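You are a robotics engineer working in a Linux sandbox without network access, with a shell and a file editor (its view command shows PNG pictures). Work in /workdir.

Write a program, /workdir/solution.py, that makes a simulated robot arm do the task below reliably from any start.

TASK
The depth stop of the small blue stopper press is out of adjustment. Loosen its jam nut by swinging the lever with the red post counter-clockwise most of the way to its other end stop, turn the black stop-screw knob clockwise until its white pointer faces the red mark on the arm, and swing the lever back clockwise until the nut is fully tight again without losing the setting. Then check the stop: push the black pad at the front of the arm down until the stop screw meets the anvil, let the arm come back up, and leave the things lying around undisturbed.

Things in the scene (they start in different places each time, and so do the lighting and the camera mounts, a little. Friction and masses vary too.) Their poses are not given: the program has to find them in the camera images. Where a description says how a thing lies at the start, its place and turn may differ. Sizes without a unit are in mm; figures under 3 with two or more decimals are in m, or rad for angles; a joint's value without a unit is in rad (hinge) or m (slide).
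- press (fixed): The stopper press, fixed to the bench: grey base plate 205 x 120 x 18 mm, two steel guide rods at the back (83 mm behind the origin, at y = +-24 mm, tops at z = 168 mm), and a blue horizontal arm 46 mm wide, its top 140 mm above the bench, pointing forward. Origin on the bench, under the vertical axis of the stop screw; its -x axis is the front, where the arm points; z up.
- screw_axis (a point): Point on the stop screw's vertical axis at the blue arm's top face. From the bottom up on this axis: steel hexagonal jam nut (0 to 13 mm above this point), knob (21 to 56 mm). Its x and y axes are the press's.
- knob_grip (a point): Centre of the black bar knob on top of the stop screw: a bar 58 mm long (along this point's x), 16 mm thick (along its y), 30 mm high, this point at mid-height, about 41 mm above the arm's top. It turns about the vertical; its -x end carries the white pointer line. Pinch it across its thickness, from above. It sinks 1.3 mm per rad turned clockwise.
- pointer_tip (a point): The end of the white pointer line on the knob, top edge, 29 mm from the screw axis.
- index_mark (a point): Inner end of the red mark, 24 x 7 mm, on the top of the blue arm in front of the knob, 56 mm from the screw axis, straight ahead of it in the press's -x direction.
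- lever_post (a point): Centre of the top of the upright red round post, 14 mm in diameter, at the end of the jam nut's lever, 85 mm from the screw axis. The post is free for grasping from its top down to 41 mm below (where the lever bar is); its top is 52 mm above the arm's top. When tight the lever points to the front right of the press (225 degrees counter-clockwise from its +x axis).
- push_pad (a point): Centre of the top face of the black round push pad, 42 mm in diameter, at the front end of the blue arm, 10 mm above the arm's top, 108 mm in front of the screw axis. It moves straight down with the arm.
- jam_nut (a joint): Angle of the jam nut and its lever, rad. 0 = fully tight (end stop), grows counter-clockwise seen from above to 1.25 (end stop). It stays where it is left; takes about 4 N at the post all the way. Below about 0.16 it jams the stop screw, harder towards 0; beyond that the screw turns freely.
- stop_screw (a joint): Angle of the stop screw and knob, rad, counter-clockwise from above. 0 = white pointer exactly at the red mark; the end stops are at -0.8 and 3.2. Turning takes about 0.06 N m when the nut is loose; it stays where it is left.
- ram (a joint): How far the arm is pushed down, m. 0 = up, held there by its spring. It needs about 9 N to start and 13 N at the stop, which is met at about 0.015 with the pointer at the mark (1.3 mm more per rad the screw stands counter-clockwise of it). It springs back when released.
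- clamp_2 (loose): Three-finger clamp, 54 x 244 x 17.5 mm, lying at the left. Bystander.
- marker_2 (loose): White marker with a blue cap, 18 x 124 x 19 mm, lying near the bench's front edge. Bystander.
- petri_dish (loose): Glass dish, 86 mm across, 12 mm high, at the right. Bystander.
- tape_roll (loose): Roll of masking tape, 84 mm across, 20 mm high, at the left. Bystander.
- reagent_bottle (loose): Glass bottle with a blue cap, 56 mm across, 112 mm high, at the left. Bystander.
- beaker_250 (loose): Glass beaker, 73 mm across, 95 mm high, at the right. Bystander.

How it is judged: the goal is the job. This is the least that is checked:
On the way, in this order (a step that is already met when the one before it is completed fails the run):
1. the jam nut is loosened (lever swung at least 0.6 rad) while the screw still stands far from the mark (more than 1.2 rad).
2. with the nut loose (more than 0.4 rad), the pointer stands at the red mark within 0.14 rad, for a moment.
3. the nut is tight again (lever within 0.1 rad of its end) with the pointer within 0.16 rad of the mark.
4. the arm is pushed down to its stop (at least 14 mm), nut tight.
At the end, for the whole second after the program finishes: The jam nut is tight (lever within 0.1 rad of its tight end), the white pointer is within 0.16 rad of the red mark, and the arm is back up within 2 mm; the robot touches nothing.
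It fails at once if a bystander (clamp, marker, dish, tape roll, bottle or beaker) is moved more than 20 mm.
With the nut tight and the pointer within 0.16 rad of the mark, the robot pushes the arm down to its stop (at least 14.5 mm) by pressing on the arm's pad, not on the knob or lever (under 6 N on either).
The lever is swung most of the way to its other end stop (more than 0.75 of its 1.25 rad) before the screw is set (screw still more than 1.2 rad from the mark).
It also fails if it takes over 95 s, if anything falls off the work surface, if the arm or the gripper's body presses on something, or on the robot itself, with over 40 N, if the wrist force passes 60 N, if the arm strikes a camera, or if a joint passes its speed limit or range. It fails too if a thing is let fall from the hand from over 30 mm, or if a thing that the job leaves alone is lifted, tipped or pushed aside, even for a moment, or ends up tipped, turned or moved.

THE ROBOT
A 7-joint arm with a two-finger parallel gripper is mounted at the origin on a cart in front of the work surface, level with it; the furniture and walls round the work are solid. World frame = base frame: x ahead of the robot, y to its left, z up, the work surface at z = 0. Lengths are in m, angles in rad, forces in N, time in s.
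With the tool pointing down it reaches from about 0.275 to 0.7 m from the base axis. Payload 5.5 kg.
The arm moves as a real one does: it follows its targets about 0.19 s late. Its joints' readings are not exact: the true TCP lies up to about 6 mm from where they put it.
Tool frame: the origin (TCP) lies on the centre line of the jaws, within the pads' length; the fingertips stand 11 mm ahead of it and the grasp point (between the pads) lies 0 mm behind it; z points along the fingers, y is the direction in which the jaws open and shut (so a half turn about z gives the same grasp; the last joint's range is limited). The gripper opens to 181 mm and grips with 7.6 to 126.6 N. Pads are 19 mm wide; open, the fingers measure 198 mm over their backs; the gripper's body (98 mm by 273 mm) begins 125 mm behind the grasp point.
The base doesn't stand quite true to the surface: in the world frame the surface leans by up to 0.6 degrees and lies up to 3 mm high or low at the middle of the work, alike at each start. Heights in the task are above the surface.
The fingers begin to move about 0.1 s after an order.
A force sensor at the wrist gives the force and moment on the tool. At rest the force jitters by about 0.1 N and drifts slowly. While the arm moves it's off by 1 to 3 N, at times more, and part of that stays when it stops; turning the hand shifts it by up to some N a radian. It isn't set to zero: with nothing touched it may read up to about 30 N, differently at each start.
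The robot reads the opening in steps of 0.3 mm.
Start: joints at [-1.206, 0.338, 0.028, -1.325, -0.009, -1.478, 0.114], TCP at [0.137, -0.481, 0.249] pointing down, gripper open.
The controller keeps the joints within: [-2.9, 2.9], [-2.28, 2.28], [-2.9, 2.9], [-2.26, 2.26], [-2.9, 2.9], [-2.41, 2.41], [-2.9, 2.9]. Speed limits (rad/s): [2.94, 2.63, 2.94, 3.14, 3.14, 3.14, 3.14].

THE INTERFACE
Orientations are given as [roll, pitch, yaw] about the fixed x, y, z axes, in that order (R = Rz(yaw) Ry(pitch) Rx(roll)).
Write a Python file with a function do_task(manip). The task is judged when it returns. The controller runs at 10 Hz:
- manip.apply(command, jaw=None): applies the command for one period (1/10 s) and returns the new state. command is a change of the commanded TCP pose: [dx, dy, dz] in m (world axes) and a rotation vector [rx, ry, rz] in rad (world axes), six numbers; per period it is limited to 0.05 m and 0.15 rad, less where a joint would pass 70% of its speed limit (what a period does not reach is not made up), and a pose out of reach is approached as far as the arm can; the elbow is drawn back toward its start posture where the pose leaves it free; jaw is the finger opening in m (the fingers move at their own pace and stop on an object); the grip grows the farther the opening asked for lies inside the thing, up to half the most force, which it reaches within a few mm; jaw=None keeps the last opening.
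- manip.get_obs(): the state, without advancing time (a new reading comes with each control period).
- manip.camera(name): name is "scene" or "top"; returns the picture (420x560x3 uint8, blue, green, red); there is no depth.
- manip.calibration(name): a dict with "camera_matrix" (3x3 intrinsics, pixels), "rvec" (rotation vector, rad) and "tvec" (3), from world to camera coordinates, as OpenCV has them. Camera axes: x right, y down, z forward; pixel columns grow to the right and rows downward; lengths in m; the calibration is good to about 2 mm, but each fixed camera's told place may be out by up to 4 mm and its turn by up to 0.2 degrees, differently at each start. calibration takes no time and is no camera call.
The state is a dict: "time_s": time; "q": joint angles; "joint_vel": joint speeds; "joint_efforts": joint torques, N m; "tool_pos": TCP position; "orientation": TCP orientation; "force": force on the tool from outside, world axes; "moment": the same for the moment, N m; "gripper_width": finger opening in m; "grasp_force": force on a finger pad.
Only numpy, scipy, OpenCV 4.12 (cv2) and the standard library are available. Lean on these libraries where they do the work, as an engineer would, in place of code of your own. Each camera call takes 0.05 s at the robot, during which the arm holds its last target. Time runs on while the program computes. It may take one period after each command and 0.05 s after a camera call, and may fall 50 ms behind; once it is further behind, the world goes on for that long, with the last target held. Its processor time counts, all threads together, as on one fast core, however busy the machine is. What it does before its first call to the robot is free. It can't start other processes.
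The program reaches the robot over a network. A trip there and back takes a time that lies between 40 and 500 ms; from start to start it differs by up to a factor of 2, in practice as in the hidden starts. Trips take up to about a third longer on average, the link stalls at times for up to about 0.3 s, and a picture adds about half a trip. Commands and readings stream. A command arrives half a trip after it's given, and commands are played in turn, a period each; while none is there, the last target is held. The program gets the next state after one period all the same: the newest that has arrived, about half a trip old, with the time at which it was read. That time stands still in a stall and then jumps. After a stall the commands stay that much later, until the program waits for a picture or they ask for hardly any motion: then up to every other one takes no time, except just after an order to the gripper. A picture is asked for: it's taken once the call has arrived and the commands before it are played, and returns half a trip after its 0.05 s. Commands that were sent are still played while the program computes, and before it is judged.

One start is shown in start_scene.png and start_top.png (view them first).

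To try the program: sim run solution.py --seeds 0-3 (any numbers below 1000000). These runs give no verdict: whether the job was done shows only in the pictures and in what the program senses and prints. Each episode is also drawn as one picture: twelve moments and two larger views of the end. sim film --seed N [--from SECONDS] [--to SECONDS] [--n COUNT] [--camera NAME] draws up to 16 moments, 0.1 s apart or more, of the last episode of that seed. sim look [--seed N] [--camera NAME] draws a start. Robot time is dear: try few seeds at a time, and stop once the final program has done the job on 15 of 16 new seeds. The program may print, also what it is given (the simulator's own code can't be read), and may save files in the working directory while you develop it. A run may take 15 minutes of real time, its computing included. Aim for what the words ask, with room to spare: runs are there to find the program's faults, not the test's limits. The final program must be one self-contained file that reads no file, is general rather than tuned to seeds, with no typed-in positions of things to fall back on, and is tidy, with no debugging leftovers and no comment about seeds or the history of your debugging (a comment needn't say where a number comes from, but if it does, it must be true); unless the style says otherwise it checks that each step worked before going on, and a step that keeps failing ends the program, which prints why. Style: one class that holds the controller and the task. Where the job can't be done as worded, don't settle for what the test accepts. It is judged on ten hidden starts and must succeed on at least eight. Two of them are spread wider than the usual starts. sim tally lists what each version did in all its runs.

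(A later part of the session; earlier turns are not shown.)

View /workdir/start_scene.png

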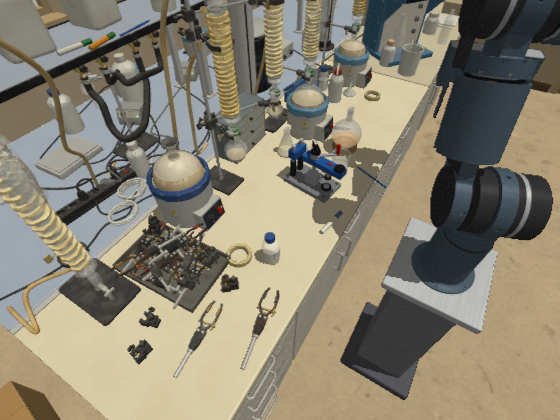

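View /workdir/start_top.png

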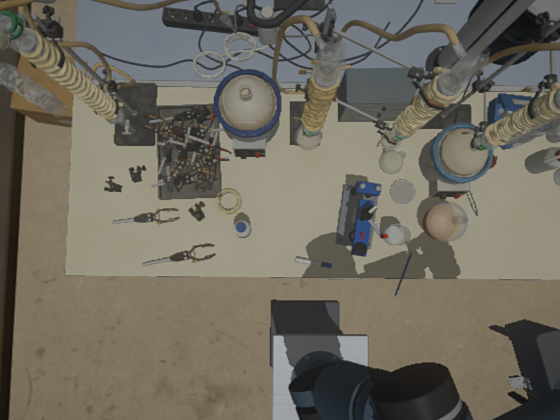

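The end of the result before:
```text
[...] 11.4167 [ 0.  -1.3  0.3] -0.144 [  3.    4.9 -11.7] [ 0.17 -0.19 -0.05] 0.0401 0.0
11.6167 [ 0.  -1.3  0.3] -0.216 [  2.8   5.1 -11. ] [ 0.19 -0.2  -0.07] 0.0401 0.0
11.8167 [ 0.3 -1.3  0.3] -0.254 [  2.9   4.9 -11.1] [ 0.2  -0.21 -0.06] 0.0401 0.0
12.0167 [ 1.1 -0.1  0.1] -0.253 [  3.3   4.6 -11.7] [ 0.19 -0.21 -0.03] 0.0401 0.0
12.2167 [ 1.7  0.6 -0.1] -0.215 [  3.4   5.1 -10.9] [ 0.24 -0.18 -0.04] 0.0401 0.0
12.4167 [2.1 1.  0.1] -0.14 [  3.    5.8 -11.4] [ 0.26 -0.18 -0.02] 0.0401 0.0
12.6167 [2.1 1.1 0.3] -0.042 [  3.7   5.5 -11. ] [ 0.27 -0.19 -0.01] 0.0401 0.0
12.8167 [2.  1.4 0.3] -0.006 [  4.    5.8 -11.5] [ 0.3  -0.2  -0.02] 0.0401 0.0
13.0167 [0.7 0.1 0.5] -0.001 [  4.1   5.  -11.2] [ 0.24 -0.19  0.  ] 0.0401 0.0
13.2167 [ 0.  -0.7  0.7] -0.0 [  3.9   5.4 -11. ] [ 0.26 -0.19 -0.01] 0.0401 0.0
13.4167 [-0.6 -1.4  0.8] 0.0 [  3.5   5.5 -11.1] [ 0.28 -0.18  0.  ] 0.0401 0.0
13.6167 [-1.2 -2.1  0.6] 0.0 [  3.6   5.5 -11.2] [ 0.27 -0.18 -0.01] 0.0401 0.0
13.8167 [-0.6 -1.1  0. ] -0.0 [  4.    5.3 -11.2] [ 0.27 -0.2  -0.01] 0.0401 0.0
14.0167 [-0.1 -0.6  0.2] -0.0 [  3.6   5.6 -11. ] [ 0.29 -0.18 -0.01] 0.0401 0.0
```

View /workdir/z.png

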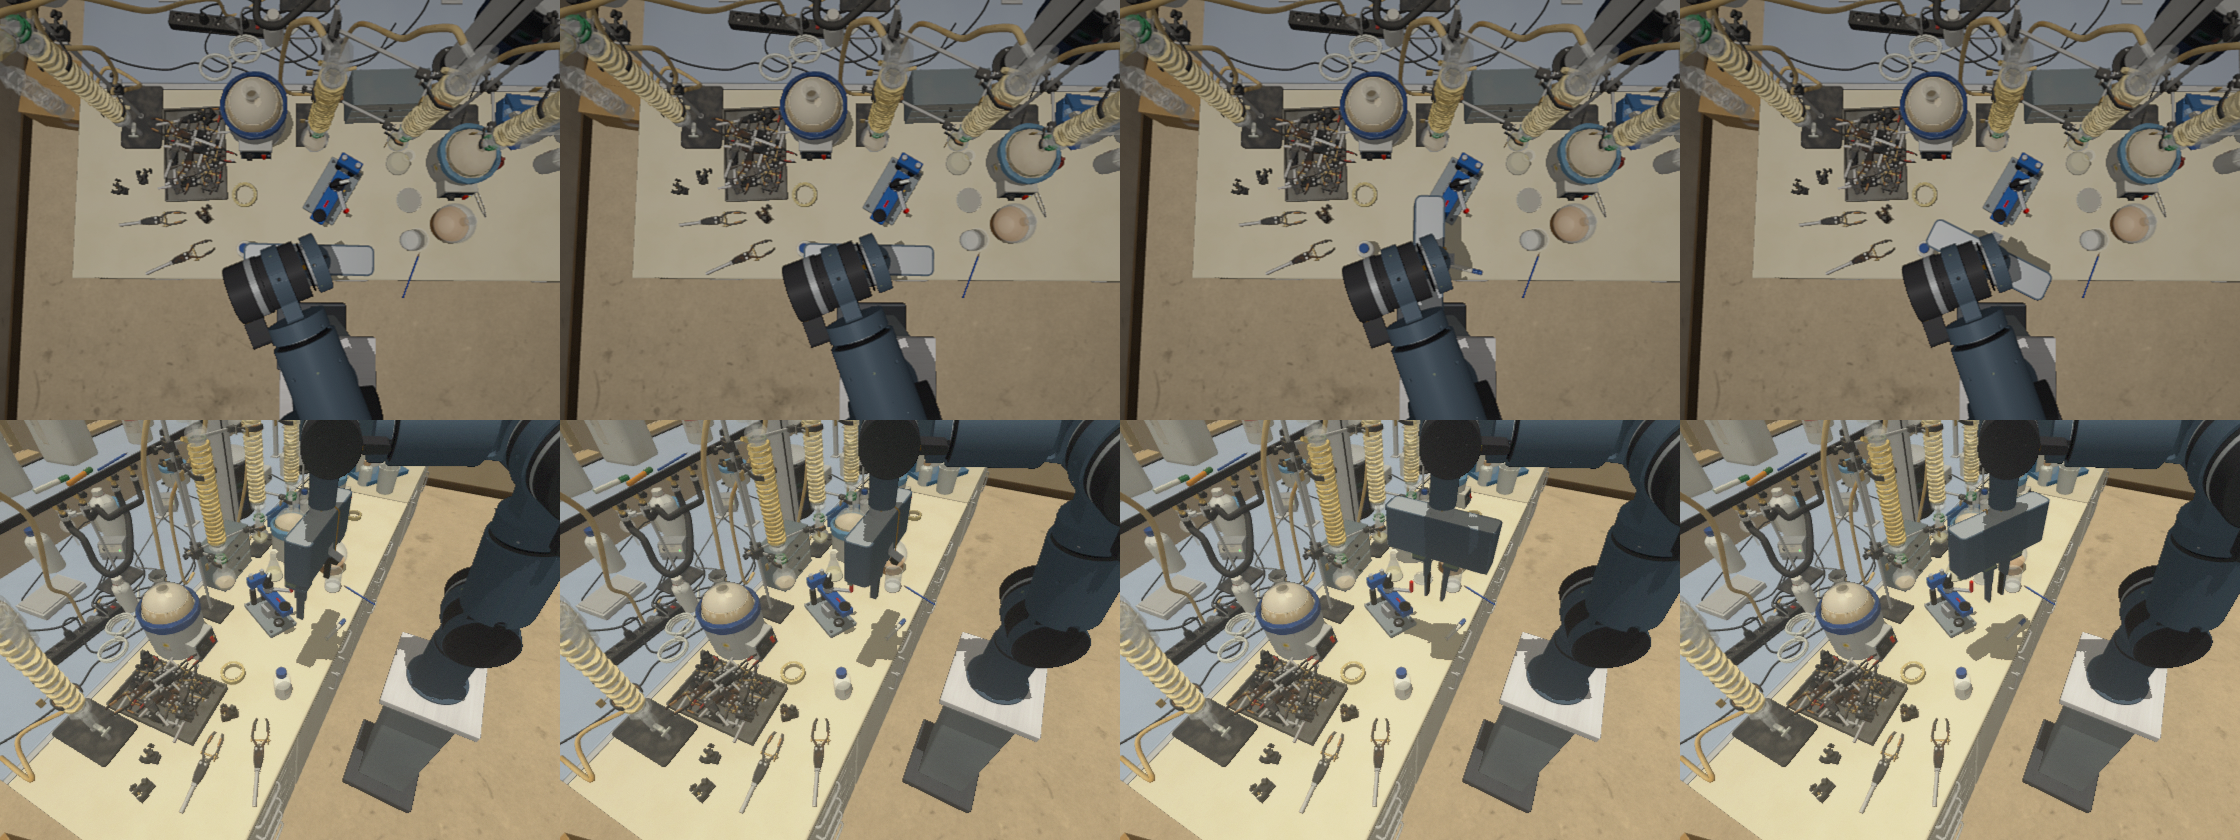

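```bash
cd /workdir; cat > exp2.py <<'E'
import numpy as np, pickle, cv2
def do_task(m):
    o=m.get_obs();p=o['tool_pos'].copy();yaw=o['orientation'][2];log=[];pics=[]
    def go(t,y,n,jaw=None,w=8):
        nonlocal p,yaw
        s=np.linspace(0,1,n+1);s=np.diff(3*s**2-2*s**3);dp=np.array(t)-p;dy=y-yaw
        for k in list(s)+[0]*w:
            p=p+dp*k;yaw+=dy*k;o=m.apply([*(dp*k),0,0,dy*k],jaw)
    def pic(): pics.append({n:m.camera(n) for n in('top','scene')}|{'obs':m.get_obs()})
    def probe(d,v,n,thr,jaw=None):
        nonlocal p
        f0=m.get_obs()['force'];p0=p.copy();d=np.array(d,float);stop=0
        for i in range(n):
            s=d*v*(stop==0);p=p+s;o=m.apply([*s,0,0,0],jaw);f=o['force']-f0
            if stop or i%3==0:print(i,'cmd %.1f meas %.1f'%((p-p0)@d*1e3,(o['tool_pos']-p0)@d*1e3),f.round(1),o['gripper_width'],round(o['grasp_force'],1))
            if stop or np.linalg.norm(f)>thr: stop+=1
            if stop>10:break
        print('end',p)
    go([.3,-.35,.32],-.8,15,.05,w=0);go([.54,.06,.27],1.57,30)
    probe([1,0,0],.0012,75,4);pic()
    go([.54,.06,.27],1.57,10)
    a=-.53+np.radians(225);r=np.array([np.cos(a),np.sin(a),0]);P=np.array([.6386,-.0145,0])+.085*r
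    y=a+np.pi/2-2*np.pi+np.pi
    go(P+[0,0,.25],y,15);go(P+[0,0,.175],y,12);pic()
    probe(r,.001,45,3);go(P+[0,0,.175],y,8);probe(-r,.001,45,3);go(P+[0,0,.175],y,8)
    go(P+[0,0,.25],y,10)
    P=np.array([.6386,-.0145,0])-.108*np.array([np.cos(-.53),np.sin(-.53),0])
    go(P+[0,0,.18],0,15,0.);probe([0,0,-1],.001,60,18);pic();go(P+[0,0,.25],0,15)
    pickle.dump(pics,open('e1.pkl','wb'))
E
sim run exp2.py --seeds 0; python3 -c "
import pickle,cv2,numpy as np
p=pickle.load(open('e1.pkl','rb'))
cv2.imwrite('z.png',cv2.resize(np.vstack([np.hstack([x[n][20:260,180:420] for x in p]) for n in('top','scene')]),None,fx=2.7,fy=2.7,interpolation=2))"
```

View /workdir/z.png

```text
seed 0: stopped at 12.01 s: the arm or the gripper's body pressed on something with over 40 N (gripper body/arm wrist3 on condenser_2_c0) (12.01 s)
  peaks (forces smoothed over 0.04 s; joint_speed as a share of its limit): {'wrist_N': 42.27, 'joint_speed': 0.2}
  printed:
    0 cmd 1.2 meas 0.1 [ 0.1  0.3 -0.1] 0.05017 0.0
    3 cmd 4.8 meas 2.2 [0.4 0.2 0. ] 0.05017 0.0
    6 cmd 8.4 meas 5.7 [0.3 0.1 0.1] 0.05017 0.0
    9 cmd 12.0 meas 9.3 [ 0.2  0.3 -0.2] 0.05017 0.0
    12 cmd 15.6 meas 12.9 [ 0.   0.3 -0.1] 0.05017 0.0
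    15 cmd 19.2 meas 16.5 [-0.   0.5 -0.1] 0.05017 0.0
    18 cmd 22.8 meas 20.1 [-0.   0.6  0. ] 0.05017 0.0
    21 cmd 26.4 meas 23.7 [ 0.5  0.2 -0.4] 0.05017 0.0
    24 cmd 30.0 meas 27.3 [ 0.4  0.7 -0.2] 0.05017 0.0
    27 cmd 33.6 meas 30.9 [ 0.5  0.7 -0.1] 0.05017 0.0
    30 cmd 37.2 meas 34.5 [ 0.1 -0.  -0.1] 0.05017 0.0
    33 cmd 40.8 meas 38.0 [ 0.1  0.1 -0.2] 0.05017 0.0
    36 cmd 44.4 meas 41.5 [ 0.1 -0.2  0.2] 0.05017 0.0
    39 cmd 48.0 meas 45.0 [0.1 0.3 0.4] 0.05017 0.0
    42 cmd 51.6 meas 48.7 [ 0.2  0.2 -0.2] 0.05017 0.0
    45 cmd 55.2 meas 52.5 [0.2 0.2 0.1] 0.05017 0.0
    48 cmd 58.8 meas 56.0 [0.4 0.4 0. ] 0.05017 0.0
    51 cmd 62.4 meas 59.6 [ 0.4  0.5 -0. ] 0.05017 0.0
    54 cmd 66.0 meas 63.2 [-0.1  0.3  0.2] 0.05017 0.0
    57 cmd 69.6 meas 66.8 [-0.   0.3 -0.4] 0.05017 0.0
    60 cmd 73.2 meas 70.4 [-0.2  0.  -0.3] 0.05017 0.0
    63 cmd 76.8 meas 74.0 [ 0.1 -0.   0. ] 0.05017 0.0
    66 cmd 79.2 meas 74.9 [-39.9   0.3   9.9] 0.05017 0.0
seed 0 drawn, picture: /workdir/pics/film_14_0.png
1 run
Traceback (most recent call last):
  File "<string>", line 4, in <module>
    cv2.imwrite('z.png',cv2.resize(np.vstack([np.hstack([x[n][20:260,180:420] for x in p]) for n in('top','scene')]),None,fx=2.7,fy=2.7,interpolation=2))
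                                                         ~^^^
TypeError: list indices must be integers or slices, not str
```

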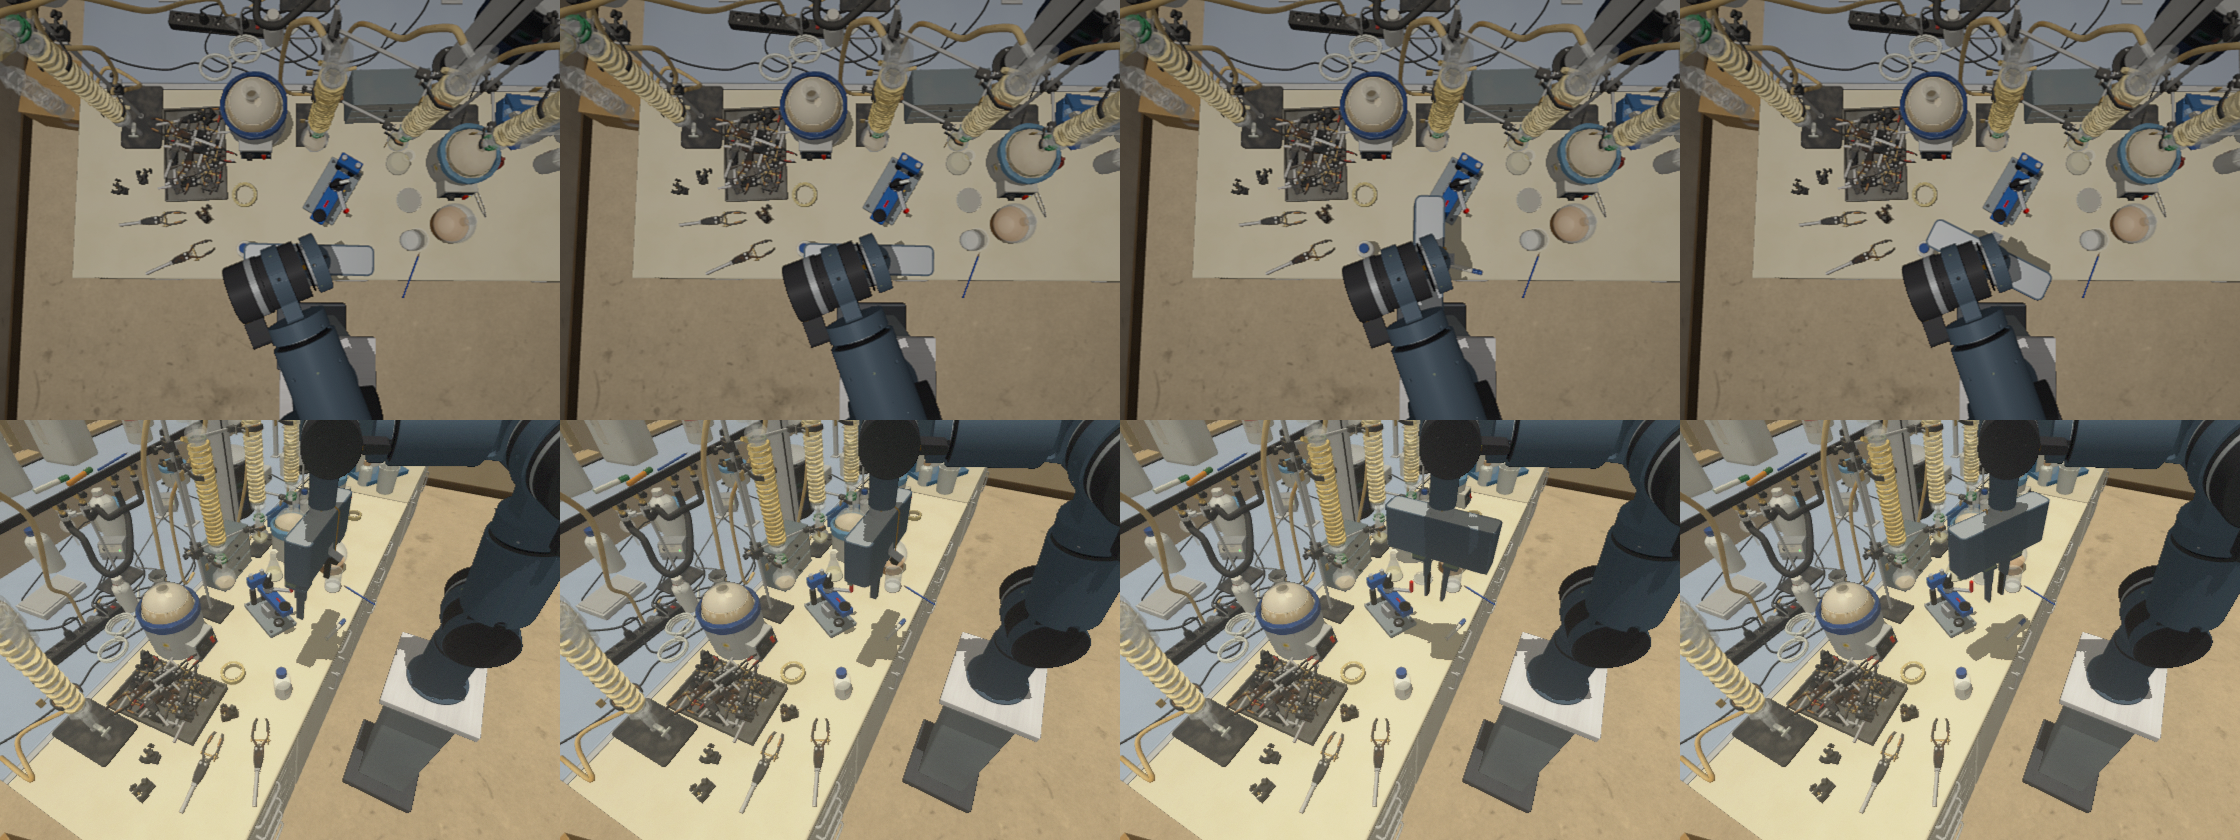

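```bash
cd /workdir; cat > kin.py <<'E'
import pickle,numpy as np
from scipy.spatial.transform import Rotation as Ro
from scipy.optimize import least_squares
import itertools
l,_,_=pickle.load(open('e1.pkl','rb'))
Q=np.array([o['q'] for *_,o in l]);P=np.array([o['tool_pos'] for *_,o in l]);O=Ro.from_euler('xyz',[o['orientation'] for *_,o in l])
def Rs(q,s):
    R=Ro.identity();out=[]
    for i in range(7):
        R=R*Ro.from_rotvec(np.array([0,0,1.] if i%2==0 else [0,1.,0])*q[i]*s[i]);out.append(R)
    return out
best=[]
for s in itertools.product([1,-1],repeat=7):
    d=[Rs(q,s)[-1].inv()*O[i] for i,q in list(enumerate(Q))[::15]]
    best.append((max((x*d[0].inv()).magnitude() for x in d),s,d[0].as_rotvec().round(2).tolist()))
best.sort();print(best[:4])
for _,s,_ in best[:4]:
  A=np.vstack([np.c_[[0,0,1],R[1].apply([0,0,1]),R[3].apply([0,0,1]),R[5].apply([0,0,1])] for R in (Rs(q,s) for q in Q)])
  x,r,*_=np.linalg.lstsq(A,P.ravel(),rcond=None);print(s,x,np.sqrt(r/len(A)))
E
python3 kin.py
```

```text
[(6.417915545966481e-16, (1, 1, 1, -1, 1, -1, 1), [0.0, -0.0, 3.14]), (0.013082918261881711, (1, -1, 1, 1, 1, 1, 1), [0.0, 0.0, 3.14]), (0.052420430568601906, (1, 1, 1, -1, -1, -1, 1), [-0.0, -0.03, 3.14]), (0.05283004400356563, (1, -1, 1, 1, -1, 1, 1), [0.01, 0.03, 3.14])]
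(1, 1, 1, -1, 1, -1, 1) [-0.27175163  0.52980797  0.35370549 -0.048863  ] [0.03172676]
(1, -1, 1, 1, 1, 1, 1) [ 0.89040988 -0.50324527 -0.35688291  0.09372968] [0.03515454]
(1, 1, 1, -1, -1, -1, 1) [-1.31453004  0.32492254  0.38339138 -1.29490789] [0.01455314]
(1, -1, 1, 1, -1, 1, 1) [ 1.90327511 -0.2957203  -0.38694158  1.31248062] [0.02047789]
```

```bash
cd /workdir; cat >> kin.py <<'E'
s=best[0][1]
def row(q):
    R=Rs(q,s);return np.c_[[0,0,1],R[0].apply([1,0,0]),R[1].apply([0,0,1]),R[2].apply([1,0,0]),R[3].apply([0,0,1]),R[3].apply([1,0,0]),R[4].apply([1,0,0]),R[5].apply([0,0,1]),R[5].apply([1,0,0]),R[0].apply([0,1,0]),R[2].apply([0,1,0]),R[4].apply([0,1,0])]
A=np.vstack([row(q) for q in Q]);x,r,*_=np.linalg.lstsq(A,P.ravel(),rcond=None);print(x.round(4),np.sqrt(r/len(A)))
E
python3 kin.py|tail -2
```

```text
[ 0.3215  0.      0.4307 -0.      0.3528  0.      0.      0.445   0.
  0.0998 -0.089  -0.0638] [1.18435575e-16]
```

```bash
cd /workdir; cat > solution.py <<'E'
"""Reset the depth stop of the stopper press: loosen, set, tighten, test.

The hand's body is wide and tall glassware stands behind the press, so the hand
is never spun above the knob. It stays roughly crosswise and leans back toward
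the robot's base; the knob is pushed most of the way round with the shut
fingers and then pinched and turned onto the mark. The cameras give the press's
pose to about a centimetre, and a touch on the lever post does the rest.
"""
import cv2
import numpy as np
from scipy.spatial.transform import Rotation

# The press, in its own frame (m, rad).
ARM_TOP = 0.140
KNOB_TOP = 0.196
KNOB_HALF_LENGTH = 0.029
KNOB_HALF_THICKNESS = 0.008
POST_RADIUS = 0.007
LEVER_LENGTH = 0.085
LEVER_TIGHT = np.radians(225)
PAD_X = -0.108
PAD_TOP = 0.150

# The hand.
TIP_AHEAD = 0.011
PAD_HALF_WIDTH = 0.0095
FINGER_THICKNESS = 0.0085
WRIST_TO_TCP = 0.445

# How the job is done.
PERIOD = 0.1
TRAVEL_Z = 0.30
HOVER_Z = 0.228
POST_Z = 0.178
KNOB_Z = 0.188
LEVER_LOOSE = 1.08
PINCH_FROM = 0.25
POINTER_TOLERANCE = 0.10
TRIES = 2

UP = np.array([0.0, 0.0, 1.0])


class StepFailed(Exception):
    """A step of the job did not work; the message says why."""


def heading(angle):
    """Horizontal unit vector."""
    return np.array([np.cos(angle), np.sin(angle), 0.0])


def turn_z(angle):
    c, s = np.cos(angle), np.sin(angle)
    return np.array([[c, -s, 0], [s, c, 0], [0, 0, 1]])


def box(x0, x1, half_width, z0, z1):
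    return np.array([(x, y, z) for x in (x0, x1) for y in (-half_width, half_width) for z in (z0, z1)])


def cylinder(x, y, radius, z0, z1):
    return np.array([(x + radius * np.cos(a), y + radius * np.sin(a), z)
                     for a in np.arange(16) * np.pi / 8 for z in (z0, z1)])


def ease(count):
    """Fractions of a move, one per period, that start and end smoothly."""
    s = np.arange(1, count + 1) / count
    return s * s * (3 - 2 * s)


class DepthStopSetter:
    def __init__(self, manip):
        self.manip = manip
        self.cal = {name: manip.calibration(name) for name in ("top", "scene")}
        self.obs = manip.get_obs()
        # The commanded hand pose: position, yaw, and lean about the jaw axis.
        self.pos = np.array(self.obs["tool_pos"], float)
        self.yaw = float(self.obs["orientation"][2])
        self.lean = 0.0
        self.zero_force = self.zero_moment = None
        self.seen_pose = None     # press (x, y, yaw) as the top camera sees it
        self.axis = None          # screw axis at z = 0, as the arm's readings place it
        self.press_yaw = self.work_yaw = self.work_lean = None
        self.screw = self.nut = None

    # ------------------------------------------------------------------ vision

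    def project(self, camera, points):
        cal = self.cal[camera]
        rotation = cv2.Rodrigues(np.asarray(cal["rvec"], float))[0]
        p = (points @ rotation.T + np.ravel(cal["tvec"])) @ np.transpose(cal["camera_matrix"])
        return p[..., :2] / p[..., 2:]

    def rectify(self, image, pose, z, xs, ys):
        """Resample a top-camera image on a level grid laid out in the frame `pose`."""
        x, y = np.meshgrid(xs, ys, indexing="ij")
        grid = np.dstack([x, y, np.full_like(x, z)]) @ turn_z(pose[2]).T + [pose[0], pose[1], 0]
        return cv2.remap(image, self.project("top", grid).astype(np.float32), None, cv2.INTER_CUBIC)

    @staticmethod
    def blue_and_red(image):
        """How blue and how red each pixel is, 0 to 1, whatever the brightness."""
        b, g, r = cv2.split(image.astype(np.float32))
        blue = ((b - r) / (b + r + 20) - 0.10) / 0.2
        red = ((r - np.maximum(g, b)) / (r + g + 20) - 0.15) / 0.2
        return np.clip(np.dstack([blue, red]), 0, 1)

    def search_press(self, image):
        """Rough (x, y, yaw) of the press, by matching the outline of its blue parts."""
        cell, half = 0.004, 36
        xs, ys = np.arange(0.1, 0.95, cell), np.arange(-0.65, 0.65, cell)
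        blue = self.rectify(self.blue_and_red(image)[..., 0], (0, 0, 0), ARM_TOP, xs, ys)
        u, v = (np.indices((2 * half + 1,) * 2) - half) * cell
        best_score, best_pose = -np.inf, None
        for yaw in np.arange(-np.pi, np.pi, 0.04):
            x, y = np.cos(yaw) * u + np.sin(yaw) * v, np.cos(yaw) * v - np.sin(yaw) * u
            arm = (abs(y) < 0.023) & (x > -0.13) & (x < 0.045)
            arm &= (np.hypot(x - PAD_X, y) > 0.021) & (np.hypot(x, y) > 0.02)
            inside = arm | ((abs(x - 0.083) < 0.018) & (abs(y) < 0.038))
            around = (abs(y) < 0.06) & (x > -0.145) & (x < 0.125) & ~inside
            template = (inside / inside.sum() - 1.5 * around / around.sum()).astype(np.float32)
            _, score, _, (j, i) = cv2.minMaxLoc(cv2.matchTemplate(blue, template, cv2.TM_CCORR))
            if score > best_score:
                best_score, best_pose = score, np.array([xs[i + half], ys[j + half], yaw])
        if best_score < 0.35:
            raise StepFailed("the press is not to be seen in the top camera")
        return best_pose

    def draw_press(self, camera, corner, size, pose, nut, screw):
        """The press's blue and red parts as they would appear in a patch of the picture."""
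        blue, red, other = (255, 0, 0), (0, 255, 0), (0, 0, 0)
        lever, knob = turn_z(LEVER_TIGHT + nut).T, turn_z(screw).T
        parts = [
            (box(0.066, 0.098, 0.035, 0.116, 0.147), blue),
            (cylinder(0.083, 0.024, 0.0075, 0.147, 0.168), other),
            (cylinder(0.083, -0.024, 0.0075, 0.147, 0.168), other),
            (box(-0.127, 0.044, 0.023, 0.123, ARM_TOP), blue),
            (box(-0.080, -0.056, 0.0035, ARM_TOP, ARM_TOP), red),
            (cylinder(PAD_X, 0, 0.021, ARM_TOP, PAD_TOP), other),
            (cylinder(0, 0, 0.018, ARM_TOP, 0.166), other),
            (box(0, 0.09, 0.007, 0.144, 0.151) @ lever, other),
            (cylinder(LEVER_LENGTH, 0, POST_RADIUS, 0.151, 0.192) @ lever, red),
            (box(-KNOB_HALF_LENGTH, KNOB_HALF_LENGTH, KNOB_HALF_THICKNESS, 0.166, KNOB_TOP) @ knob, other),
        ]
        fine = 4
        canvas = np.zeros((size * fine, size * fine, 3), np.uint8)
        for points, colour in parts:
            pixels = self.project(camera, points @ turn_z(pose[2]).T + [pose[0], pose[1], 0])
            pixels = np.round(((pixels - corner + 0.5) * fine - 0.5) * 16).astype(np.int32)
            cv2.fillConvexPoly(canvas, cv2.convexHull(pixels), colour, cv2.LINE_AA, 4)
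        patch = cv2.resize(canvas, (size, size), interpolation=cv2.INTER_AREA)
        return cv2.GaussianBlur(patch[..., :2].astype(np.float32) / 255, None, 0.8)

    def fit_press(self, camera, image, pose, nut, screw):
        """Refine pose and nut angle on a picture. Also returns the share of the drawing it bears out."""
        size = 112
        centre = np.round(self.project(camera, np.array([pose[0], pose[1], ARM_TOP])))
        corner = centre - size // 2
        patch = cv2.getRectSubPix(image, (size, size), tuple(centre - 0.5))
        seen = cv2.GaussianBlur(self.blue_and_red(patch), None, 0.7).ravel()

        def drawn(x):
            return self.draw_press(camera, corner, size, x[:3], x[3], screw).ravel()

        # Gauss-Newton with wide differences, since the drawing changes in small steps.
        x, steps = np.append(pose, nut), np.array([0.001, 0.001, 0.01, 0.02])
        for _ in range(7):
            jacobian = np.column_stack([(drawn(x + h) - drawn(x - h)) / 2 for h in np.diag(steps)])
            x += steps * np.linalg.lstsq(jacobian, seen - drawn(x), rcond=None)[0]
        model = drawn(x)
        return x[:3], x[3], np.minimum(model, seen).sum() / model.sum()

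    def read_pointer(self, image, pose):
        """Screw angle, from the white line on the black knob."""
        u = np.arange(-0.035, 0.0351, 0.001)
        grey = self.rectify(image.min(axis=2).astype(np.float32), pose, KNOB_TOP, u, u)
        x, y = np.meshgrid(u, u, indexing="ij")
        angles, scores = np.arange(-0.9, 3.3, 0.01), []
        for a in angles:
            along, across = -np.cos(a) * x - np.sin(a) * y, np.cos(a) * y - np.sin(a) * x
            line = np.exp(-(across / 0.004) ** 2) * np.exp(-((abs(along) - 0.016) / 0.011) ** 6)
            scores.append(np.sum(line * grey * np.where(along > 0, 1, -0.3)) / line.sum())
        return angles[np.argmax(scores)]

    def read_lever(self, image, pose):
        """Rough nut angle, from the red post."""
        angles = np.arange(-0.1, 1.36, 0.02)
        posts = np.array([LEVER_LENGTH * heading(pose[2] + LEVER_TIGHT + a) for a in angles])
        pixels = self.project("top", posts + [pose[0], pose[1], 0.18]).astype(np.float32)
        red = cv2.GaussianBlur(self.blue_and_red(image)[..., 1], None, 1.5)
        scores = cv2.remap(red, pixels[None], None, cv2.INTER_LINEAR)[0]
        if scores.max() < 0.15:
            raise StepFailed("the lever's red post is not to be seen")
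        return angles[scores.argmax()]

    def read_press(self, image, pose):
        """Pose, nut angle and screw angle from a top picture, given a rough pose."""
        nut, screw = self.read_lever(image, pose), self.read_pointer(image, pose)
        pose, nut, match = self.fit_press("top", image, pose, nut, screw)
        if match < 0.6:
            raise StepFailed("the top picture does not match the press")
        return pose, nut, self.read_pointer(image, pose)

    def locate(self):
        top, scene = self.manip.camera("top"), self.manip.camera("scene")
        self.seen_pose, self.nut, self.screw = self.read_press(top, self.search_press(top))
        xy = self.seen_pose[:2]
        second, _, match = self.fit_press("scene", scene, self.seen_pose, self.nut, self.screw)
        if match > 0.5 and np.linalg.norm(second[:2] - xy) < 0.025:
            xy = (xy + second[:2]) / 2
        self.axis = np.append(xy, 0.0)
        self.press_yaw = self.seen_pose[2]
        self.work_yaw = np.clip(self.press_yaw, -0.3, 0.3)
        # Lean as far as leaves the wrist 0.37 m from the base, where the elbow still has room.
        self.work_lean = np.arcsin(np.clip((np.linalg.norm(xy) - 0.37) / WRIST_TO_TCP, 0, 0.56))

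    def inspect(self):
        """Move out of the top camera's way and read the nut and the screw."""
        aside = np.array([0.42, min(self.axis[1], 0.1) - 0.2, TRAVEL_Z])
        self.move(aside, yaw=0.0, lean=0.0)
        self.hold(2)
        _, nut, self.screw = self.read_press(self.manip.camera("top"), self.seen_pose)
        return nut

    # ------------------------------------------------------------------ motion

    @staticmethod
    def hand_rotation(yaw, lean):
        return Rotation.from_euler("xyz", [np.pi, -lean, yaw])

    def step(self, pos, yaw=None, lean=None, jaw=None):
        """Command a hand pose for one period."""
        yaw, lean = self.yaw if yaw is None else yaw, self.lean if lean is None else lean
        turn = self.hand_rotation(yaw, lean) * self.hand_rotation(self.yaw, self.lean).inv()
        self.obs = self.manip.apply(np.concatenate([pos - self.pos, turn.as_rotvec()]), jaw)
        self.pos, self.yaw, self.lean = np.array(pos, float), yaw, lean

    def hold(self, periods, jaw=None):
        for _ in range(periods):
            self.step(self.pos, jaw=jaw)

    def move(self, target, yaw=None, lean=None, jaw=None, speed=0.25):
        """Straight move at a mean `speed`; returns when the last command is sent."""
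        start, change = self.pos, target - self.pos
        yaw0, lean0 = self.yaw, self.lean
        dyaw, dlean = 0 if yaw is None else yaw - yaw0, 0 if lean is None else lean - lean0
        seconds = max(np.linalg.norm(change) / speed, np.hypot(dyaw, dlean) / 0.6) + 0.3
        for s in ease(int(np.ceil(seconds / PERIOD))):
            self.step(start + s * change, yaw0 + s * dyaw, lean0 + s * dlean, jaw)

    def settle(self, tolerance=0.0012):
        """Wait until the arm stands at its commanded pose."""
        for i in range(15):
            self.hold(1)
            error = np.linalg.norm(self.obs["tool_pos"] - self.pos)
            if i >= 2 and error < tolerance and np.abs(self.obs["joint_vel"]).max() < 0.02:
                return
        if error > 0.005:
            raise StepFailed("the arm stopped %.0f mm short of its target" % (1000 * error))

    def wrench(self, periods):
        """Mean force and moment readings over some periods of standing still."""
        readings = []
        for _ in range(periods):
            self.hold(1)
            readings.append([self.obs["force"], self.obs["moment"]])
        return np.mean(readings, axis=0)

    def tare(self):
        self.zero_force, self.zero_moment = self.wrench(3)

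    @property
    def force(self):
        return self.obs["force"] - self.zero_force

    def set_jaw(self, opening):
        """Order an opening and wait until the fingers are there or have stopped on something."""
        for i in range(20):
            width = self.obs["gripper_width"]
            self.hold(1, opening)
            still = abs(self.obs["gripper_width"] - width) < 0.0004
            if abs(self.obs["gripper_width"] - opening) < 0.001 or (i >= 3 and still and self.obs["grasp_force"] > 3):
                return

    def probe(self, direction, distance, threshold, speed=0.007, lead=0.002):
        """Creep along `direction` until the force against it passes `threshold`; True if it does.

        The command never runs more than `lead` ahead of the newest reading,
        which bounds the contact force however late the readings are.
        """
        start, measured_start, sent = self.pos, self.obs["tool_pos"], 0.0
        for _ in range(int(2 * distance / (speed * PERIOD)) + 20):
            if -self.force @ direction > threshold:
                return True
            reached = (self.obs["tool_pos"] - measured_start) @ direction
            if reached > distance:
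                break
            sent += np.clip(reached + lead - sent, 0.0001, speed * PERIOD)
            self.step(start + sent * direction)
        return False

    def reach_down(self, point, z, yaw, jaw):
        """Go above `point` and lower the leaning hand to height `z`, expecting to touch nothing."""
        above = np.array([point[0], point[1], HOVER_Z])
        self.move(above, yaw, self.work_lean, jaw)
        self.settle(0.003)
        self.zero_force = self.obs["force"]
        for s in ease(12):
            self.step(above + s * (z - HOVER_Z) * UP)
            if np.linalg.norm(self.force) > 8:
                self.rise()
                raise StepFailed("the fingers met something on the way down")
        self.settle()
        self.tare()

    def rise(self):
        self.move(np.array([self.pos[0], self.pos[1], max(self.pos[2], HOVER_Z)]), speed=0.12)

    def let_go(self, opening):
        self.set_jaw(opening)
        self.rise()

    def close_on(self, width):
        """Shut the jaws slowly on a fixed thing, giving way sideways so as to centre on it."""
        across = heading(self.yaw + np.pi / 2)
        opening, held = width + 0.007, 0
        self.set_jaw(opening)
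        for _ in range(40):
            side = self.force @ across
            if abs(side) < 6:
                opening = max(opening - 0.0008, width - 0.002)
            self.step(self.pos + across * self.give_way(side), jaw=opening)
            held = held + 1 if self.obs["grasp_force"] > 7 and opening <= width - 0.002 and abs(side) < 6 else 0
            if held >= 2:
                break
        if self.obs["grasp_force"] < 5 or abs(self.obs["gripper_width"] - width) > 0.003:
            found = self.obs["gripper_width"]
            self.let_go(width + 0.02)
            raise StepFailed("the jaws closed to %.1f mm on a part %.0f mm thick" % (1000 * found, 1000 * width))

    @staticmethod
    def give_way(force):
        """How far to yield in one period to a force that should not be there."""
        return np.clip(2e-5 * (force - np.clip(force, -1, 1)), -0.0004, 0.0004)

    # -------------------------------------------------------------------- task

    def post_at(self, nut):
        return self.axis + LEVER_LENGTH * heading(self.press_yaw + LEVER_TIGHT + nut) + POST_Z * UP

    def feel_post(self):
        """Correct the screw axis by pressing the inside of one pad against the post."""
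        self.reach_down(self.post_at(self.nut), POST_Z, self.work_yaw, 0.048)
        along, across = heading(self.yaw), heading(self.yaw + np.pi / 2)
        if not self.probe(across, 0.034, 3.0):
            self.rise()
            raise StepFailed("the pad did not meet the lever post")
        self.hold(2)
        force, moment = self.wrench(4) - [self.zero_force, self.zero_moment]
        print("touch", force.round(2), moment.round(3), self.obs["tool_pos"], self.pos)
        gap = self.obs["gripper_width"] / 2 - POST_RADIUS
        # The moment about the vertical tells where along the pad's width the post bears.
        side = -(gap + POST_RADIUS)
        offset = (moment[2] + side * (force @ along)) / (force @ across)
        print("offset", offset)
        post = self.obs["tool_pos"] - gap * across + offset * along
        print("corr", (post - self.post_at(self.nut)).round(4))
        self.axis[:2] += (post - self.post_at(self.nut))[:2]
        self.move(self.pos - 0.003 * across, speed=0.05)
        self.move(self.post_at(self.nut), speed=0.05)
        self.settle()
        self.tare()

    def swing(self, goal, speed=0.33):
        """Carry the held post round to a nut angle, letting radial force correct the axis."""
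        start = self.nut
        for s in ease(int(abs(goal - start) / (speed * PERIOD)) + 4):
            self.nut = start + s * (goal - start)
            radial = heading(self.press_yaw + LEVER_TIGHT + self.nut)
            self.axis += radial * self.give_way(self.force @ radial)
            self.step(self.post_at(self.nut))
            if np.linalg.norm(self.force) > 30:
                self.let_go(0.036)
                raise StepFailed("the lever binds at %.2f rad" % self.nut)

    def loosen(self):
        self.feel_post()
        self.close_on(2 * POST_RADIUS)
        self.axis[:2] += (self.pos - self.post_at(self.nut))[:2]
        self.swing(LEVER_LOOSE)
        self.settle()
        held = self.obs["grasp_force"] > 5 and self.obs["gripper_width"] > 0.010
        self.let_go(0.036)
        if not held:
            raise StepFailed("the post slipped from the jaws")

    def push_point(self, screw):
        """Where the shut fingers stand when they bear clockwise on the knob's plain end."""
        c, s = np.cos(self.work_lean), np.sin(self.work_lean)
        front = TIP_AHEAD * s + PAD_HALF_WIDTH * c
        back = -PAD_HALF_WIDTH / c - (KNOB_TOP - KNOB_Z) * s / c
        outline = np.array([(x, y, 0) for x in np.linspace(back, front, 30)
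                            for y in (-FINGER_THICKNESS, FINGER_THICKNESS)]
                           + [(x, y, 0) for x in (back, front)
                              for y in np.linspace(-FINGER_THICKNESS, FINGER_THICKNESS, 20)])
        outline = outline @ turn_z(self.work_yaw).T
        along, outward = heading(self.press_yaw + screw), heading(self.press_yaw + screw + np.pi / 2)
        u, v = outline @ along, outline @ outward
        radius = 0.022 - np.average(u, weights=np.exp(-v / 0.002))
        clearance = KNOB_HALF_THICKNESS - v[u + radius <= KNOB_HALF_LENGTH].min()
        return self.axis + radius * along + clearance * outward + KNOB_Z * UP

    def push_knob(self):
        start = self.screw
        back_off = 0.010 * heading(self.press_yaw + start + np.pi / 2)
        self.reach_down(self.push_point(start) + back_off, KNOB_Z, self.work_yaw, 0.0)
        self.move(self.push_point(start), speed=0.025)
        for s in ease(int((start - PINCH_FROM) / (0.6 * PERIOD)) + 4):
            self.screw = start + s * (PINCH_FROM - start)
            self.step(self.push_point(self.screw))
            if np.linalg.norm(self.force) > 20:
                self.rise()
                raise StepFailed("the knob binds at %.2f rad" % self.screw)
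        self.hold(2)
        self.move(self.pos + 0.004 * heading(self.press_yaw + self.screw + np.pi / 2), speed=0.05)
        self.rise()

    def pinch_knob(self):
        """Shut the jaws in line with the mark: the flat pads turn the bar into that line."""
        self.reach_down(self.axis, KNOB_Z, self.press_yaw, 0.044)
        self.set_jaw(0.030)
        self.close_on(2 * KNOB_HALF_THICKNESS)
        self.let_go(0.036)
        self.screw = 0.0

    def set_screw(self):
        if self.screw > PINCH_FROM + 0.2:
            self.push_knob()
        self.pinch_knob()
        nut = self.inspect()
        print("inspect", nut, self.screw)
        if abs(self.screw) > POINTER_TOLERANCE:
            raise StepFailed("the pointer stands %.2f rad from the mark" % self.screw)

    def tighten(self):
        self.reach_down(self.post_at(self.nut), POST_Z, self.work_yaw, 0.036)
        self.close_on(2 * POST_RADIUS)
        self.swing(0.08)
        self.hold(3)
        home = self.probe(heading(self.press_yaw + LEVER_TIGHT - np.pi / 2), 0.014, 11.0)
        self.move(np.array(self.obs["tool_pos"]), speed=0.05)
        self.let_go(0.036)
        if not home:
            raise StepFailed("the lever did not meet its tight end stop")

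    def test_stop(self):
        pad = self.axis + PAD_X * heading(self.press_yaw)
        self.move(pad + HOVER_Z * UP, lean=0.0, jaw=0.0)
        self.move(pad + (PAD_TOP + TIP_AHEAD + 0.010) * UP, speed=0.1)
        self.settle()
        self.tare()
        if not self.probe(-UP, 0.022, 4.0, speed=0.01, lead=0.003):
            raise StepFailed("the fingers did not meet the pad")
        top = self.obs["tool_pos"][2]
        stopped = self.probe(-UP, 0.022, 22.0, speed=0.008)
        self.hold(4)
        travel = top - self.obs["tool_pos"][2]
        print("pad", top, travel, self.force)
        self.move(self.pos + 0.022 * UP, speed=0.025)
        self.rise()
        if not stopped or travel < 0.012:
            raise StepFailed("the arm went down %.1f mm without meeting its stop" % (1000 * travel))

    def run(self):
        try:
            self.locate()
            print("seen", self.seen_pose, self.axis, self.nut, self.screw, self.work_lean)
            self.move(np.array([0.42, self.axis[1] - 0.1, TRAVEL_Z]), yaw=self.work_yaw, jaw=0.048, speed=0.3)
            self.loosen()
            self.set_screw()
            self.tighten()
            self.test_stop()
            nut = self.inspect()
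            print("Done: nut at %.2f rad, pointer at %.2f rad." % (nut, self.screw))
        except StepFailed as failure:
            print("Stopped:", failure)


def do_task(manip):
    DepthStopSetter(manip).run()
E
cat > mkdev.sh <<'E'
#!/bin/bash
cp solution.py dev.py; cat >> dev.py <<'X'

import pickle,sys,time
class Spy:
    def __init__(s,m): s.m=m;s.log=[];s.pics=[];s.o=None
    def __getattr__(s,k): return getattr(s.m,k)
    def apply(s,c,j=None):
        o=s.m.apply(c,j);f=sys._getframe(2);st=[]
        while f and f.f_code.co_name not in('run','do_task'): st.append(f.f_code.co_name);f=f.f_back
        s.log.append(dict(o,st='/'.join(st[::-1]),cmd=s.o.pos+c[:3],jaw=j,zf=s.o.zero_force,zm=s.o.zero_moment,axis=None if s.o.axis is None else s.o.axis.copy(),nut=s.o.nut,screw=s.o.screw,yaw=s.o.yaw,lean=s.o.lean))
        if len(s.log)%50==0:s.save()
        return o
    def camera(s,n):
        im=s.m.camera(n);s.pics.append((n,im));return im
    def save(s): pickle.dump((s.log,s.pics,s.o.cal),open('logs/%s.pkl'%s.name,'wb'))
def do_task(manip):
    s=Spy(manip);s.o=DepthStopSetter(s);s.name='%d'%(abs(s.o.cal['top']['tvec'][0])*1e6);print('log',s.name)
    try:s.o.run()
    finally:s.save()
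X
E
chmod +x mkdev.sh; mkdir -p logs; ./mkdev.sh
cat > show.py <<'E'
import pickle,sys,numpy as np
np.set_printoptions(suppress=True,linewidth=200)
L,_,_=pickle.load(open('logs/%s.pkl'%sys.argv[1],'rb'));pat=sys.argv[2] if len(sys.argv)>2 else None
import re,itertools
if pat is None:
    for k,g in itertools.groupby(L,lambda o:'/'.join(o['st'].split('/')[:3])):
        g=list(g);F=max(np.linalg.norm(o['force']-o['zf']) if o['zf'] is not None else 0 for o in g)
        print('%5.1f %3d %-45s F %.1f grip %.0f w %.1f'%(g[0]['time_s'],len(g),k,F,max(o['grasp_force'] for o in g),g[-1]['gripper_width']*1e3),g[-1]['q'].round(2))
else:
    for o in L:
        if re.search(pat,o['st']): print('%5.2f'%o['time_s'],o['st'][-22:],(o['tool_pos']*1e3).round(1),((o['cmd']-o['tool_pos'])*1e3).round(1),(o['force']-o['zf']).round(1),(o['moment']-o['zm']).round(3) if o['zm'] is not None else '','w%.1f g%.0f n%.2f s%.2f'%(o['gripper_width']*1e3,o['grasp_force'],o['nut'],o['screw']))
E
sim run dev.py --seeds 0; python3 show.py $(ls -t logs|head -1|cut -d. -f1)
```

```text
seed 0: ran (24.95 s, 0.28 s of it while the program computed)
  peaks (forces smoothed over 0.04 s; joint_speed as a share of its limit): {'wrist_N': 43.65, 'joint_speed': 0.36}
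  printed:
    log 152148
    seen [ 0.64292197 -0.01411027 -0.52909398] [ 0.63904776 -0.01470702  0.        ] 0.029941577273421 2.390000000000003 0.5943858000010622
    touch [-3.12 -4.69  4.16] [-1.338  0.07  -0.819] [ 0.56347561 -0.01886019  0.17827601] [ 0.56416002 -0.01719752  0.178     ]
    offset 0.14439909732661957
    corr [ 0.1389 -0.0391  0.0003]
    Stopped: the jaws closed to 12.5 mm on a part 14 mm thick
seed 0 drawn, picture: /workdir/pics/film_15_0.png
1 run
  0.6  20 move                                          F 0.0 grip 0 w 48.1 [-0.47  0.08  0.33 -1.51 -0.03 -1.55  0.19]
  2.6  58 loosen/feel_post/reach_down                   F 1.5 grip 0 w 48.1 [ 0.43  0.12 -0.21 -2.19 -0.71 -0.4   1.13]
  8.4  36 loosen/feel_post/probe                        F 4.6 grip 2 w 48.1 [ 0.62  0.19 -0.37 -2.13 -0.66 -0.41  1.13]
 12.0   2 loosen/feel_post/hold                         F 9.3 grip 3 w 48.1 [ 0.63  0.19 -0.38 -2.12 -0.66 -0.41  1.13]
 12.2   4 loosen/feel_post/wrench                       F 8.4 grip 3 w 48.1 [ 0.64  0.2  -0.39 -2.12 -0.65 -0.41  1.13]
 12.6  37 loosen/feel_post/move                         F 42.5 grip 16 w 48.1 [ 0.27  0.42 -0.22 -1.75 -0.29 -0.44  0.62]
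 16.3  15 loosen/feel_post/settle                       F 1.1 grip 0 w 48.1 [ 0.29  0.44 -0.26 -1.73 -0.24 -0.44  0.58]
 17.8   3 loosen/feel_post/tare                         F 0.7 grip 0 w 48.1 [ 0.3   0.44 -0.27 -1.73 -0.24 -0.44  0.57]
 18.1   4 loosen/close_on/set_jaw                       F 6.6 grip 2 w 21.8 [ 0.3   0.44 -0.27 -1.72 -0.23 -0.44  0.57]
 18.5  40 loosen/close_on                               F 8.4 grip 3 w 12.5 [ 0.34  0.46 -0.32 -1.7  -0.18 -0.45  0.53]
 22.5  12 loosen/close_on/let_go                        F 7.2 grip 3 w 33.9 [ 0.34  0.41 -0.31 -1.64 -0.17 -0.55  0.51]
```

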